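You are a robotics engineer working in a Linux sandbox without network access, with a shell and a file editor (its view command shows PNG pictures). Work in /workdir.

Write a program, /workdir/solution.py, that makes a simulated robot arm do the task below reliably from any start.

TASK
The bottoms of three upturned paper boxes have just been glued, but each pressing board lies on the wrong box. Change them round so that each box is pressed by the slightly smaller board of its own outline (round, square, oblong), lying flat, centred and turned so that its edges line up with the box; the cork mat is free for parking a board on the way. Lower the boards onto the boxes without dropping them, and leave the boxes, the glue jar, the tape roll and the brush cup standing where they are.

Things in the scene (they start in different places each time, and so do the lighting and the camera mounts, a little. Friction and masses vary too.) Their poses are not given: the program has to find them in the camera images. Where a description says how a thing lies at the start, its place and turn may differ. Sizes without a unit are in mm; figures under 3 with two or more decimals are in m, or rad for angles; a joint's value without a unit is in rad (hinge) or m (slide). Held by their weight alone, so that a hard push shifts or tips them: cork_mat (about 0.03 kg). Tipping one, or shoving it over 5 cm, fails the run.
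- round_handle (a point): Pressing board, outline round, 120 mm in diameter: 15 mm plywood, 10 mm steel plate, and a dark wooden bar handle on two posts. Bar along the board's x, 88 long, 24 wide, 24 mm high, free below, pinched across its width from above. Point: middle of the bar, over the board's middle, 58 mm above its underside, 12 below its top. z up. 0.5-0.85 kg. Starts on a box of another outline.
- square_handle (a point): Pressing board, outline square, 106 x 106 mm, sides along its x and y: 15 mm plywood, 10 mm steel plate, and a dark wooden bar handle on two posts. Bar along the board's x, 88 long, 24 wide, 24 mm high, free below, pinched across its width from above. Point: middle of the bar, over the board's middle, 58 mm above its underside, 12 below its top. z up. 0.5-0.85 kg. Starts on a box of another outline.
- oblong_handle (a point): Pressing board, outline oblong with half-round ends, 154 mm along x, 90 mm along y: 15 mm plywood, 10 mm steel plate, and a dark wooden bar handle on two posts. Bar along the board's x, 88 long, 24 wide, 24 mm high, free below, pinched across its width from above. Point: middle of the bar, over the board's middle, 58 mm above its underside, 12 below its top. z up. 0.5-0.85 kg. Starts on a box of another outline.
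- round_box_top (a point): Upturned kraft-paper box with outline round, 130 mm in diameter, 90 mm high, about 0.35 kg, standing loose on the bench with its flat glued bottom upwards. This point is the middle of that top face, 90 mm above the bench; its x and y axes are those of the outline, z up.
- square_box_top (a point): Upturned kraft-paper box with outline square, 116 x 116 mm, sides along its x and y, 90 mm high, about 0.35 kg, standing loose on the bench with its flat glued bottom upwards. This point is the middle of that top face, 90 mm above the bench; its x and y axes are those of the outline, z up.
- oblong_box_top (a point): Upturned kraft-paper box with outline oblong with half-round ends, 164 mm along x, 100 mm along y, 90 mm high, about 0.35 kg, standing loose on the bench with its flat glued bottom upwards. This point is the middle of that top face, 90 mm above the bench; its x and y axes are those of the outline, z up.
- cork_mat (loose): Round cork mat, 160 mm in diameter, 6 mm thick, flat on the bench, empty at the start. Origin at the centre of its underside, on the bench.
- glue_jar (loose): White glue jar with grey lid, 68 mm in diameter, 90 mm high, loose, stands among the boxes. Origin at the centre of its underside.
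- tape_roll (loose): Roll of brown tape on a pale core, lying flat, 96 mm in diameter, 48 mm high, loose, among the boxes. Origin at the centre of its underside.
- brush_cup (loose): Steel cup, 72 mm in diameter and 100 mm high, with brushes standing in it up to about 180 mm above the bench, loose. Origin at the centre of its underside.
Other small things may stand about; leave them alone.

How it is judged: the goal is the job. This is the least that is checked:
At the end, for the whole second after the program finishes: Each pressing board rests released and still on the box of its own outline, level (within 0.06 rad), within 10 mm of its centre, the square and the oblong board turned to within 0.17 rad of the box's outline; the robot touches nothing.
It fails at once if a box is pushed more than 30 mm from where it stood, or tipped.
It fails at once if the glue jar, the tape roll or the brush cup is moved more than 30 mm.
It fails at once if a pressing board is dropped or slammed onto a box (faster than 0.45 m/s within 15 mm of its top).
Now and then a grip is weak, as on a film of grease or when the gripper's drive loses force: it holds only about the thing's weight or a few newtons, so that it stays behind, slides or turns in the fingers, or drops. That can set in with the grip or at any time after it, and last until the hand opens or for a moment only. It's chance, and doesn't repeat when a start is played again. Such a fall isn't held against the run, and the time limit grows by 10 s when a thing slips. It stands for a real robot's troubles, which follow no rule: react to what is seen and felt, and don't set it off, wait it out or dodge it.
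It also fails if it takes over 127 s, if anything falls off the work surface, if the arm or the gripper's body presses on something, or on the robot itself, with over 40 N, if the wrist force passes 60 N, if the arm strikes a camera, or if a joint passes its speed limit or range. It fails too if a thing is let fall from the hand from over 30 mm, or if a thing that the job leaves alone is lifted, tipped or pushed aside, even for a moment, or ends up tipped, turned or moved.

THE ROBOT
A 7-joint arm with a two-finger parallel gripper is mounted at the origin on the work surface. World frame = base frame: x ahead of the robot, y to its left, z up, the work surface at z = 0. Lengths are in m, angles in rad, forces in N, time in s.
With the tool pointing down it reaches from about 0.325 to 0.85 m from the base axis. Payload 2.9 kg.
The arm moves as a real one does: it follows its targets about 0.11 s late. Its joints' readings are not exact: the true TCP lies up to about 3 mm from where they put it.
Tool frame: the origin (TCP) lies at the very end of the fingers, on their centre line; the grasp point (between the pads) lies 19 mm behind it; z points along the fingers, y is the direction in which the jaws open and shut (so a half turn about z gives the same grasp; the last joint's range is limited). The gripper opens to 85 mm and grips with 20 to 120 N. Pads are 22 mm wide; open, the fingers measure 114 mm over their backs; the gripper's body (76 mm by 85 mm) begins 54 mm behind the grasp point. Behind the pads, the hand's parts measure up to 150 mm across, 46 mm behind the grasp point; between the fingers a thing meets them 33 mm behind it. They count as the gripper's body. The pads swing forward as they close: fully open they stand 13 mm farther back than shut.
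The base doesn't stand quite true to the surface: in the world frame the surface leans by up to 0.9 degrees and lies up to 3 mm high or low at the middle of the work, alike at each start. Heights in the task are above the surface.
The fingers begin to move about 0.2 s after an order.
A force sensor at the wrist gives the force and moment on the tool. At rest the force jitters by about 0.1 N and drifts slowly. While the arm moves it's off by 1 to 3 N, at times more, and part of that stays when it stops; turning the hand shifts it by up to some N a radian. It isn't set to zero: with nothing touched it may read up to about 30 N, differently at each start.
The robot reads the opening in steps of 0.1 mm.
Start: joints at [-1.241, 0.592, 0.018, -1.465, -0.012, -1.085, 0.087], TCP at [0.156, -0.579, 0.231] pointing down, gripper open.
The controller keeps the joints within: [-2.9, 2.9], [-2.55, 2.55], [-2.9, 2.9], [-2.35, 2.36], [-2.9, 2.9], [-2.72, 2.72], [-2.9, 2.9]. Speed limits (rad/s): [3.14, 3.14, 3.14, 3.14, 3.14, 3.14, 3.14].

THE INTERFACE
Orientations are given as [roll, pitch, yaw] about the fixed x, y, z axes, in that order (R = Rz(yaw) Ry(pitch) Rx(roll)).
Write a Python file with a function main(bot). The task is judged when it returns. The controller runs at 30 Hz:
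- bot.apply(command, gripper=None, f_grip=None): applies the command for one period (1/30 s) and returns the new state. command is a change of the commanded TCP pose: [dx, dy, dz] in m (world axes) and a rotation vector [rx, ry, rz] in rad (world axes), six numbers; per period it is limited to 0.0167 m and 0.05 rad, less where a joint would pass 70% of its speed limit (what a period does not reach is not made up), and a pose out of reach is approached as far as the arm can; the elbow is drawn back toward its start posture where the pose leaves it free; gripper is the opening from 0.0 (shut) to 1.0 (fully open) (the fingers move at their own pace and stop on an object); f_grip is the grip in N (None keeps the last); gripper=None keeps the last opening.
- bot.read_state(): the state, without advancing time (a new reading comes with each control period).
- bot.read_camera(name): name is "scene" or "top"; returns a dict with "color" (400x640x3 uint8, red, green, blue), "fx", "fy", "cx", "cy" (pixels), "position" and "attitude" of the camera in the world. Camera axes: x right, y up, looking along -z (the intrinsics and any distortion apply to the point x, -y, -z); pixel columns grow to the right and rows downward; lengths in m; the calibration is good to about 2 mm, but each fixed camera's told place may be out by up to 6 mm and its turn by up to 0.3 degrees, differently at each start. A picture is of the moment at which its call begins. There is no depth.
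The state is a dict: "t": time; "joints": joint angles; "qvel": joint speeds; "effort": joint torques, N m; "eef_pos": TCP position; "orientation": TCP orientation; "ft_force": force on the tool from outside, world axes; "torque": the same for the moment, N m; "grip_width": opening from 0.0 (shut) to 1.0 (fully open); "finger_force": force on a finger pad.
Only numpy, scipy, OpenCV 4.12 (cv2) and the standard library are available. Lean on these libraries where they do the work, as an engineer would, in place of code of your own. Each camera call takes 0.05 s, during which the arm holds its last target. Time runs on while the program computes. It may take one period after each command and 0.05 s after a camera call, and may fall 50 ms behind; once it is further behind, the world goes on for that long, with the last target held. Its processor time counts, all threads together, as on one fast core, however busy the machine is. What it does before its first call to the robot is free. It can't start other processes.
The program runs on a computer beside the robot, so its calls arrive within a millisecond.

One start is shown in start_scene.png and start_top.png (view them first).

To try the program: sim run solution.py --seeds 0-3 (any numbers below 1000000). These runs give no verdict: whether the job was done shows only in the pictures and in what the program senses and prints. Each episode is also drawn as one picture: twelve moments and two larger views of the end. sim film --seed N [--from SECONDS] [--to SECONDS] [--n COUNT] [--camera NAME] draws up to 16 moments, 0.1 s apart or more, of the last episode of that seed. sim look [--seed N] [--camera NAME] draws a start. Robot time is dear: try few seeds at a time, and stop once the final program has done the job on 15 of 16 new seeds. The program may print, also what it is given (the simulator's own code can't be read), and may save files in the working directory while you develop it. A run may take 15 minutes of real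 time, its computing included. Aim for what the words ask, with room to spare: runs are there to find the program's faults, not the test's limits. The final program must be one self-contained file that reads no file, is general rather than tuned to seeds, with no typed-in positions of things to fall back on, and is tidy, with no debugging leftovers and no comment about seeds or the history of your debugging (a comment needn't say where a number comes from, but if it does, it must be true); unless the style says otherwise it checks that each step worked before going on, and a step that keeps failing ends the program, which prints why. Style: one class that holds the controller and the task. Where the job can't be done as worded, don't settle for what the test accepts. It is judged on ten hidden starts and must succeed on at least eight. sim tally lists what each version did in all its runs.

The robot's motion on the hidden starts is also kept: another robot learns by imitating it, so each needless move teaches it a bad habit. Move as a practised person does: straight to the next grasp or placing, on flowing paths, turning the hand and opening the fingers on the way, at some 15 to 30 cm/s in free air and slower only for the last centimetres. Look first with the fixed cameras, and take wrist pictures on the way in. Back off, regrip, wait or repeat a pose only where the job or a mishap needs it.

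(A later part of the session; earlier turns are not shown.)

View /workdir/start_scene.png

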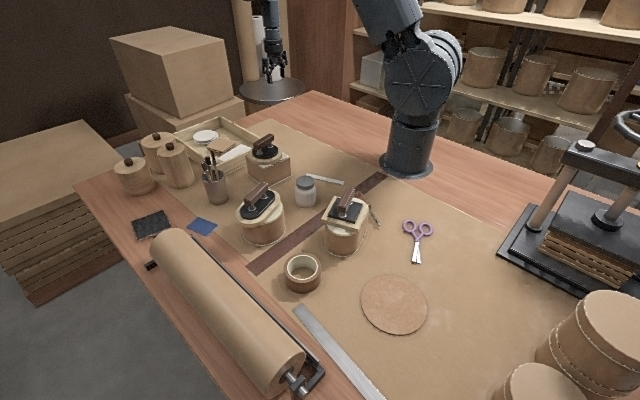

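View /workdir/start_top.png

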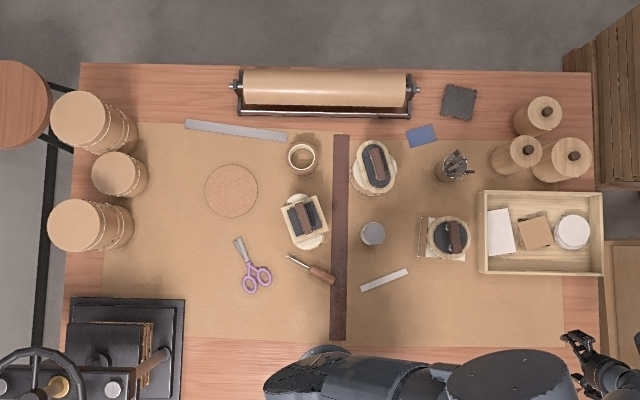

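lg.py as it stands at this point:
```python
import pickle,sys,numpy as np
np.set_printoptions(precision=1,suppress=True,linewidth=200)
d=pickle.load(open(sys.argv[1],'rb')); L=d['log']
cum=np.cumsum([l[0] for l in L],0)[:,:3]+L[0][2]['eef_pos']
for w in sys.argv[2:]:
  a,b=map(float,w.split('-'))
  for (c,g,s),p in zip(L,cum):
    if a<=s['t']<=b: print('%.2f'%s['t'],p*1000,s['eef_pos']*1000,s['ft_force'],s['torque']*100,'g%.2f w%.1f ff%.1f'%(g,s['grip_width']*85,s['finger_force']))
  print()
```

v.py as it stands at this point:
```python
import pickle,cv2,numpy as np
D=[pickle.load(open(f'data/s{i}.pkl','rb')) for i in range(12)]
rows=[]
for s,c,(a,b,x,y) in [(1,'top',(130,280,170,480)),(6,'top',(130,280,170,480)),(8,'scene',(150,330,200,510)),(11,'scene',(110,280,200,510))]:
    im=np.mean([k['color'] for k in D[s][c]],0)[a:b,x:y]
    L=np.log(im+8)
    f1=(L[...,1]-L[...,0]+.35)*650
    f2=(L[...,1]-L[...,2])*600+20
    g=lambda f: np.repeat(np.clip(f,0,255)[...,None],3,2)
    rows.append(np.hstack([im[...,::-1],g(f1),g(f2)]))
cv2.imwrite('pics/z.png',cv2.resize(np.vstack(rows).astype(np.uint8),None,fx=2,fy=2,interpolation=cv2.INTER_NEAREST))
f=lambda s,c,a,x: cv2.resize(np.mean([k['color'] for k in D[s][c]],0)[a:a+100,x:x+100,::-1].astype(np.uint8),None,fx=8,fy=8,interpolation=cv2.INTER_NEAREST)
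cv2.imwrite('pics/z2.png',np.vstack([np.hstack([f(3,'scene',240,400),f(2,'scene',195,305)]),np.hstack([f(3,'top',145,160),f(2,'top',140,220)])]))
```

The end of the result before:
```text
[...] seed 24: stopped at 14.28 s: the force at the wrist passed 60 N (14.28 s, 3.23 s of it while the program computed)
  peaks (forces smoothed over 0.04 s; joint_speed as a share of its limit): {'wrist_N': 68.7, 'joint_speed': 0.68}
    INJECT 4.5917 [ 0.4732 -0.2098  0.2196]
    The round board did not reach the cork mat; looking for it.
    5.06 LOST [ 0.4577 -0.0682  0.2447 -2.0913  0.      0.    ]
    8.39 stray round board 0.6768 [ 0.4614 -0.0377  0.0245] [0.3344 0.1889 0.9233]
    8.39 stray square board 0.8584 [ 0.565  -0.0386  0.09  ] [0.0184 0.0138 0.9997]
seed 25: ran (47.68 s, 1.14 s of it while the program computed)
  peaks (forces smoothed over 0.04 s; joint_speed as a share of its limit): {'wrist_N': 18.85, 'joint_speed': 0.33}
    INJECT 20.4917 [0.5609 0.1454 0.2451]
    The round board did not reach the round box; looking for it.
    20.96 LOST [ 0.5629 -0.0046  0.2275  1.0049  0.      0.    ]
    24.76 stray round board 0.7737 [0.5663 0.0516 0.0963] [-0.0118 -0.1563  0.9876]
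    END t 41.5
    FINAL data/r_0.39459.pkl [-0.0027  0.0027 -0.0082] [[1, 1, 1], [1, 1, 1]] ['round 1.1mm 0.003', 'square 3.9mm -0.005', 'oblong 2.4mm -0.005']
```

```bash
cd /workdir; cat > sv.py <<'E'
import pickle,sys,numpy as np,cv2
ims=[]
for n in sys.argv[1:]:
    P=pickle.load(open(f'data/r_0.{n}.pkl','rb'))['pics']
    i=next(i for i,p in enumerate(P) if i>1 and p[2]['eef_pos'][1]<-0.5)
    ims.append(cv2.resize(np.hstack([P[i][1]['color'][90:300,170:510,::-1],P[i+1][1]['color'][110:320,170:510,::-1]]),None,fx=2.2,fy=2.2,interpolation=cv2.INTER_CUBIC))
cv2.imwrite('pics/z.png',np.vstack(ims))
E
python3 sv.py 41941 41891 39160 40977 39459; sed -n '/^seed 24: /,/^seed 25/p;/^seed 21: /,/^seed 22/p' o.txt; sim film --seed 24 --from 4.4 --to 14.3 --n 16 --camera scene
```

View /workdir/pics/z.png

```text
seed 21: ran (53.15 s, 0.97 s of it while the program computed)
  peaks (forces smoothed over 0.04 s; joint_speed as a share of its limit): {'wrist_N': 26.01, 'joint_speed': 0.46}
  printed:
    4.49 pick square board track [-0.0006 -0.0015  0.0008  0.0011 -0.0037  0.0002] w 0.0232 inhand [-0.0011  0.0001 -0.039 ]
    6.97   hang 0.0024 
    7.89   touch [ 0.0005 -0.0002 -0.0002] -0.0021 [ 1.7864  4.5057 15.5899] weight 6.4739
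    8.09 place square board cork mat gap -0.0003 off [0.0009 0.0002 0.006  2.0784] {'top'}
    11.97 pick oblong board track [ 0.0003 -0.0005 -0.     -0.0011 -0.0002 -0.0003] w 0.0234 inhand [ 0.     -0.0003 -0.0377]
    INJECT 12.6917 [0.5753 0.1217 0.2088]
    The oblong board did not reach the oblong box; looking for it.
    13.16 LOST [ 0.6103 -0.0098  0.2427 -1.3667  0.      0.    ]
    17.02 stray oblong board 0.8352 [0.6392 0.0655 0.0023] [-0.035   0.0029  0.9994]
    No grip on the oblong board; looking again.
    23.58 stayed [0.0001 0.     0.     0.0001] 0.946
    25.22 pick oblong board track [ 0.0002 -0.0002  0.0022 -0.0007 -0.0004 -0.0002] w 0.0232 inhand [-0.0002 -0.0001 -0.0402]
    27.57   hang 0.0008 
    28.38   touch [-0.0012 -0.0003  0.0013] -0.0003 [-0.4893  1.8854  8.6733] weight 6.8104
    28.58 place oblong board oblong box gap 0.0011 off [-0.0009 -0.0009  0.0902 -0.0088] {'top'}
    32.10 pick round board track [-0.0025 -0.0017 -0.0005  0.0005 -0.0032  0.003 ] w 0.0232 inhand [ 0.0026  0.     -0.0375]
    33.68   hang 0.0013 
    34.57   touch [ 0.0001 -0.0003  0.0007] -0.0014 [0.127  0.9008 3.6143] weight 8.0113
    34.77 place round board round box gap 0.0005 off [-0.0011 -0.0001  0.0897 -0.3039] {'top'}
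    38.65 pick square board track [ 0.0005 -0.0005  0.0007 -0.0026 -0.0003 -0.0018] w 0.0234 inhand [-0.0005  0.0001 -0.0387]
    The square board did not reach the square box; looking for it.
    39.23 LOST [ 0.3649 -0.3017  0.1253 -1.0612  0.      0.    ]
    39.73 stayed [-0.0023 -0.0006  0.     -0.0148] 0.9715
    41.08 pick square board track [-0.0003  0.     -0.0004 -0.0023  0.0016  0.0008] w 0.0234 inhand [ 0.0013  0.0002 -0.0377]
    44.87   hang 0.0015 
    45.88   touch [-0.0011  0.0012 -0.0014] -0.0033 [-0.8413 -1.4109  5.846 ] weight 6.942
    46.08 place square board square box gap -0.0016 off [-0.0007  0.0014  0.0901  1.5636] {'top'}
    END t 47.2
    FINAL data/r_0.41891.pkl [ 0.0007  0.0041 -0.006 ] [[1, 1, 1], [1, 1, 1]] ['round 0.7mm -0.003', 'square 1.2mm -0.009', 'oblong 1.3mm 0.005']
seed 22: ran (20.77 s, 2.61 s of it while the program computed)
seed 24: stopped at 14.28 s: the force at the wrist passed 60 N (14.28 s, 3.23 s of it while the program computed)
  peaks (forces smoothed over 0.04 s; joint_speed as a share of its limit): {'wrist_N': 68.7, 'joint_speed': 0.68}
  printed:
    3.81 pick round board track [ 0.0018 -0.0002  0.0018 -0.0041  0.0007 -0.0055] w 0.0234 inhand [ 0.0013 -0.0006 -0.0397]
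    INJECT 4.5917 [ 0.4732 -0.2098  0.2196]
    The round board did not reach the cork mat; looking for it.
    5.06 LOST [ 0.4577 -0.0682  0.2447 -2.0913  0.      0.    ]
    8.39 stray round board 0.6768 [ 0.4614 -0.0377  0.0245] [0.3344 0.1889 0.9233]
    8.39 stray square board 0.8584 [ 0.565  -0.0386  0.09  ] [0.0184 0.0138 0.9997]
seed 25: ran (47.68 s, 1.14 s of it while the program computed)
picture: /workdir/pics/part_1_24.png
```

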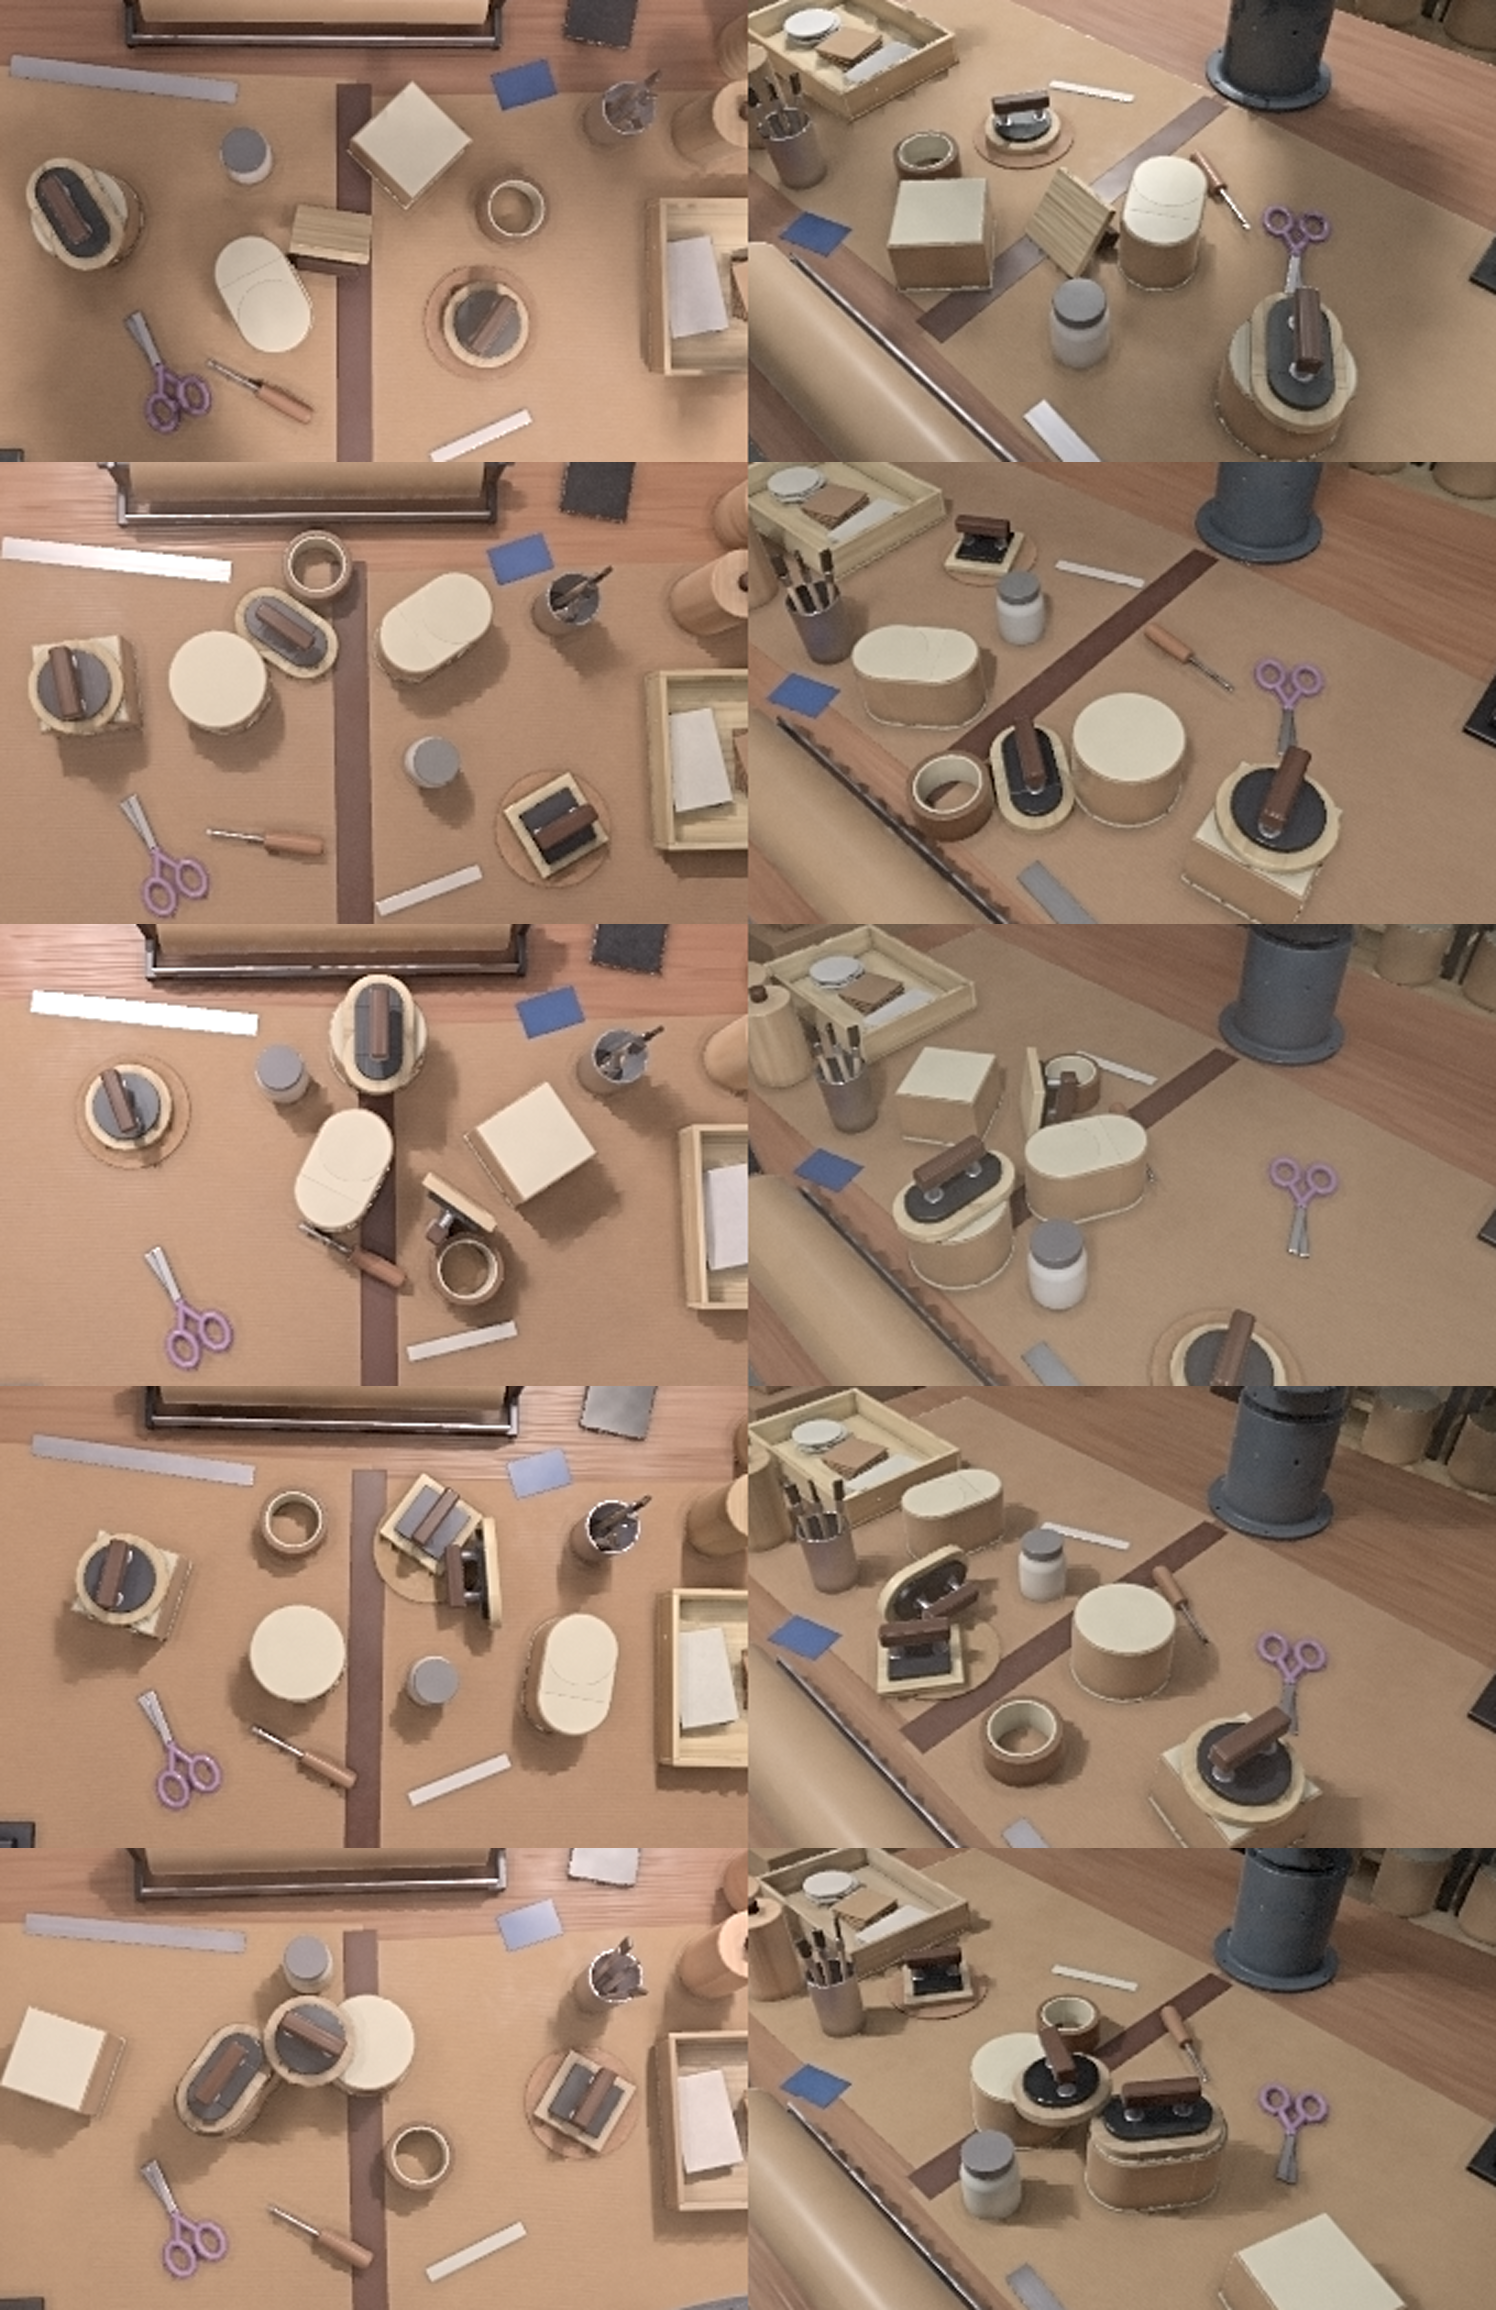

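View /workdir/pics/part_1_24.png

```bash
cd /workdir; python3 lg.py data/r_0.41891.pkl 20.6-21.9 | cut -c1-120; ls -t pics | head -8; cp $(ls -t pics/film_*_24.png | head -1) pics/z2.png
```

View /workdir/pics/z2.png

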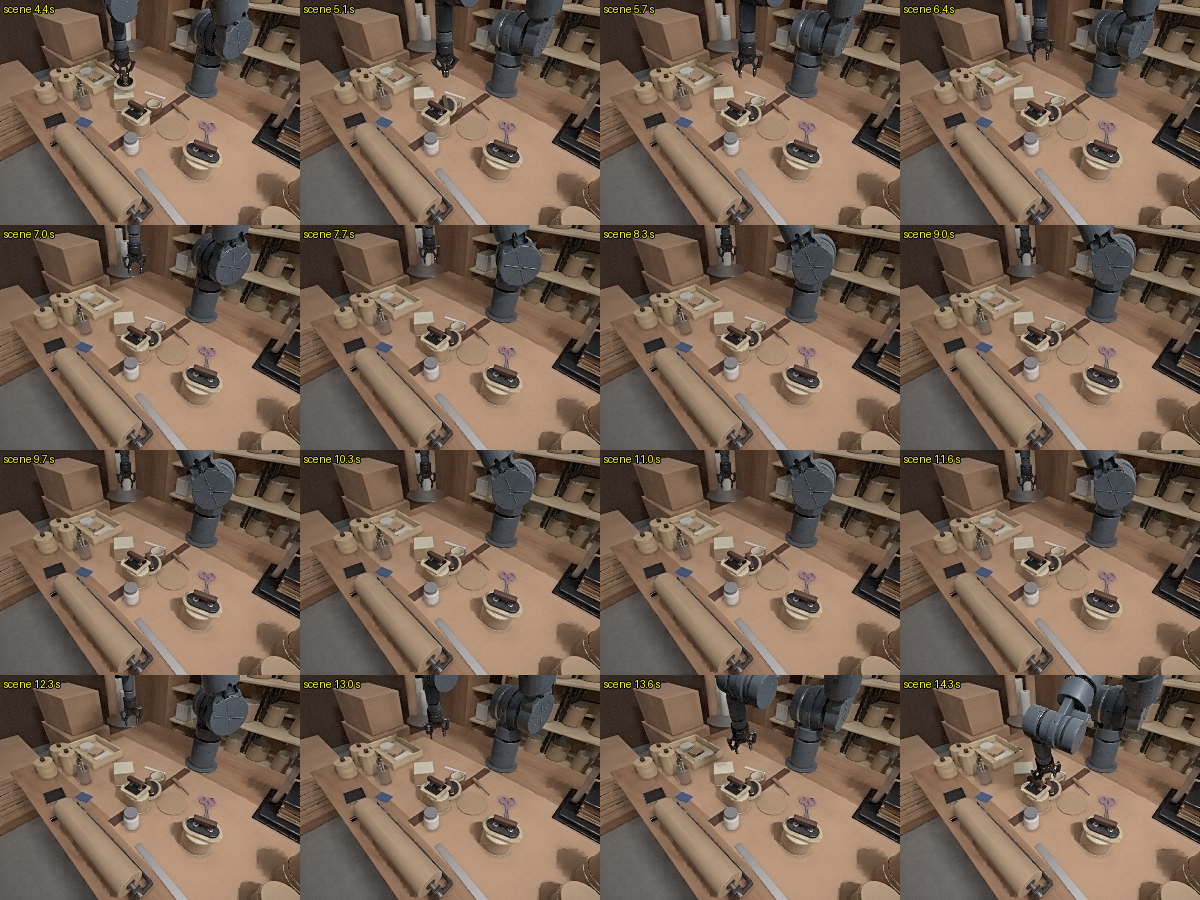

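```text
20.60 [599.   13.1 224.1] [581.6 -10.9 232.6] [-2.   1.9 -0.7] [-4.7 -5.  12.5] g0.68 w58.0 ff0.0
20.63 [604.1  19.9 222.9] [586.9  -3.9 232.4] [-1.8  0.8  0.1] [-4.8 -5.1 11.6] g0.68 w58.0 ff0.0
20.67 [609.1  26.6 221.1] [592.2   3.  232.1] [-2.2  2.  -2. ] [-4.6 -3.7 11.1] g0.68 w58.0 ff0.0
20.70 [614.   33.2 218.6] [597.5   9.9 231.5] [-3.   2.  -0.5] [-5.1 -5.7 13.4] g0.68 w58.0 ff0.0
20.73 [618.7  39.5 215.1] [602.8  16.7 230.4] [-2.   1.5  0.3] [-4.9 -4.7 12.6] g0.68 w58.0 ff0.0
20.77 [623.1  45.3 210.7] [608.1  23.5 228.8] [-1.6  2.6  0.4] [-3.6 -5.5 11.9] g0.68 w58.0 ff0.0
20.80 [627.   50.5 205.4] [613.2  30.1 226.4] [-1.   3.   1.6] [-3.4 -5.8 11.9] g0.68 w58.0 ff0.0
20.83 [630.4  55.  199.1] [618.   36.4 223.1] [-1.1  3.8  0.6] [ -1.9 -13.2  12.8] g0.68 w58.0 ff0.0
20.87 [633.2  58.7 192. ] [621.7  42.2 218.9] [-1.9  2.5  0.7] [  0.4 -15.2  12. ] g0.68 w58.0 ff0.0
20.90 [635.3  61.6 184.3] [624.   47.4 213.5] [-1.8  1.7  1.4] [  2.  -15.3  12. ] g0.68 w58.0 ff0.0
20.93 [636.8  63.6 176.2] [625.3  51.9 207.2] [-1.5  2.1  0.5] [ 0.2 -1.9 12.9] g0.68 w58.0 ff0.0
20.97 [637.8  64.9 167.8] [627.1  55.6 199.9] [-2.8  2.1 -0.3] [ 0.5 -3.9 13.3] g0.68 w58.0 ff0.0
21.00 [638.3  65.7 159.2] [629.4  58.7 192. ] [-1.6  3.8 -0.4] [ 1.1 -8.2 13.1] g0.68 w58.0 ff0.0
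21.03 [638.6  66.  150.6] [632.   61.  183.9] [-3.   4.2  0. ] [-1.8  0.6 11.7] g0.68 w58.0 ff0.0
21.07 [638.7  66.2 141.9] [635.3  62.9 176.5] [-1.9  3.5 -0.8] [  0.9 -10.   12.1] g0.68 w58.0 ff0.0
21.10 [638.7  66.2 133.3] [638.1  64.  169.2] [0.2 3.7 1.2] [  1.3 -17.5  11.7] g0.68 w58.0 ff0.0
21.13 [638.7  66.2 124.6] [639.4  64.3 161.3] [-0.9  3.7  1. ] [-2.9 -9.  11.9] g0.68 w58.0 ff0.0
21.17 [638.7  66.2 115.9] [639.8  64.4 152.9] [-2.   2.6  0.3] [-4.2 -9.  11.5] g0.68 w58.0 ff0.0
21.20 [638.7  66.2 107.3] [639.5  64.4 144. ] [-1.2  2.7  0.3] [-8.4 -6.6 12.6] g0.68 w58.0 ff0.0
21.23 [638.7  66.2  98.6] [639.1  64.6 135.2] [-1.8  2.8  0.9] [-7.7 -2.6 12.3] g0.68 w58.0 ff0.0
21.27 [638.7  66.2  90.1] [639.   65.1 126.6] [-2.3  1.7  0.4] [-5.9 -3.8 11.6] g0.68 w58.0 ff0.0
21.30 [638.7  66.2  81.9] [639.1  65.7 118.2] [-2.2  2.4  0.4] [-4.4 -5.7 12.8] g0.68 w58.0 ff0.0
21.33 [638.7  66.2  74.3] [639.1  66.1 109.6] [-2.7  2.   0.3] [-4.4 -5.3 12.7] g0.68 w58.0 ff0.0
21.37 [638.7  66.2  67.3] [639.1  66.5 101.1] [-3.   1.9  0.8] [-5.1 -5.9 11.7] g0.68 w58.0 ff0.0
21.40 [638.7  66.2  61.2] [638.9  66.8  92.8] [-3.9  2.9  0.4] [-5.  -6.2 11.1] g0.68 w58.0 ff0.0
21.43 [638.7  66.2  55.8] [638.6  67.2  84.9] [-3.4  3.2 -0.2] [-5.8 -6.1 11.8] g0.68 w58.0 ff0.0
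21.47 [638.7  66.2  51. ] [638.3  67.7  77.6] [-3.3  3.  -1. ] [-6.1 -5.  13.5] g0.68 w58.0 ff0.0
21.50 [638.7  66.2  46.9] [638.   68.2  71. ] [-3.5  1.9 -1.5] [-4.9 -5.3 12.4] g0.68 w58.0 ff0.0
21.53 [638.7  66.2  43.3] [637.7  68.6  65.1] [-4.   2.3 -0.9] [-4.9 -3.6 11.7] g0.68 w58.0 ff0.0
21.57 [638.7  66.2  40.1] [637.6  68.9  60.1] [-3.2  1.4  0.3] [-5.3 -5.  11.7] g0.68 w58.0 ff0.0
21.60 [638.7  66.2  37.4] [637.7  69.3  55.7] [-3.8  2.4 -0.8] [-3.4 -3.9 12.9] g0.68 w58.0 ff0.0
21.63 [638.7  66.2  35.4] [637.9  69.3  51.9] [-3.5  2.7 -0.1] [-1.3 -7.  12.3] g0.68 w58.0 ff0.0
21.67 [638.7  66.2  34.1] [638.   68.9  48.5] [-3.5  3.2 -1.1] [-3.3 -5.8 13.3] g0.68 w58.0 ff0.0
21.70 [638.7  66.2  33.3] [638.   68.2  45.6] [-3.6  3.4 -0.3] [-4.1 -7.9 12.2] g0.68 w58.0 ff0.0
21.73 [638.7  66.2  32.9] [637.9  67.6  43.4] [-3.9  6.  24.5] [131.6  88.6  -1.8] g0.68 w58.0 ff11.2
21.77 [638.7  66.2  37.4] [638.9  66.9  43.4] [-4.4  3.5 22.8] [ 84.9 118.2  20.2] g0.68 w58.0 ff9.3
21.80 [638.7  66.2  40.1] [639.3  66.3  43.6] [-4.4  3.9 19.4] [85.8 89.2 12.5] g0.68 w58.0 ff7.6
21.83 [638.7  66.2  43.3] [639.3  66.   43.4] [-4.7  4.4 24. ] [108.5 107.3   9.1] g0.68 w58.0 ff10.0
21.87 [638.7  66.2  46.9] [639.5  65.9  43.4] [-4.2  4.  22.9] [101.9 104.8  11.5] g0.68 w58.0 ff9.5
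21.90 [638.7  66.2  51. ] [639.4  66.   43.7] [-3.8  4.2 13.6] [71.  70.6 10.2] g0.68 w58.0 ff5.5

part_1_24.png
z.png
film_32_25.png
film_32_24.png
film_32_23.png
film_32_22.png
film_32_21.png
film_32_20.png
```

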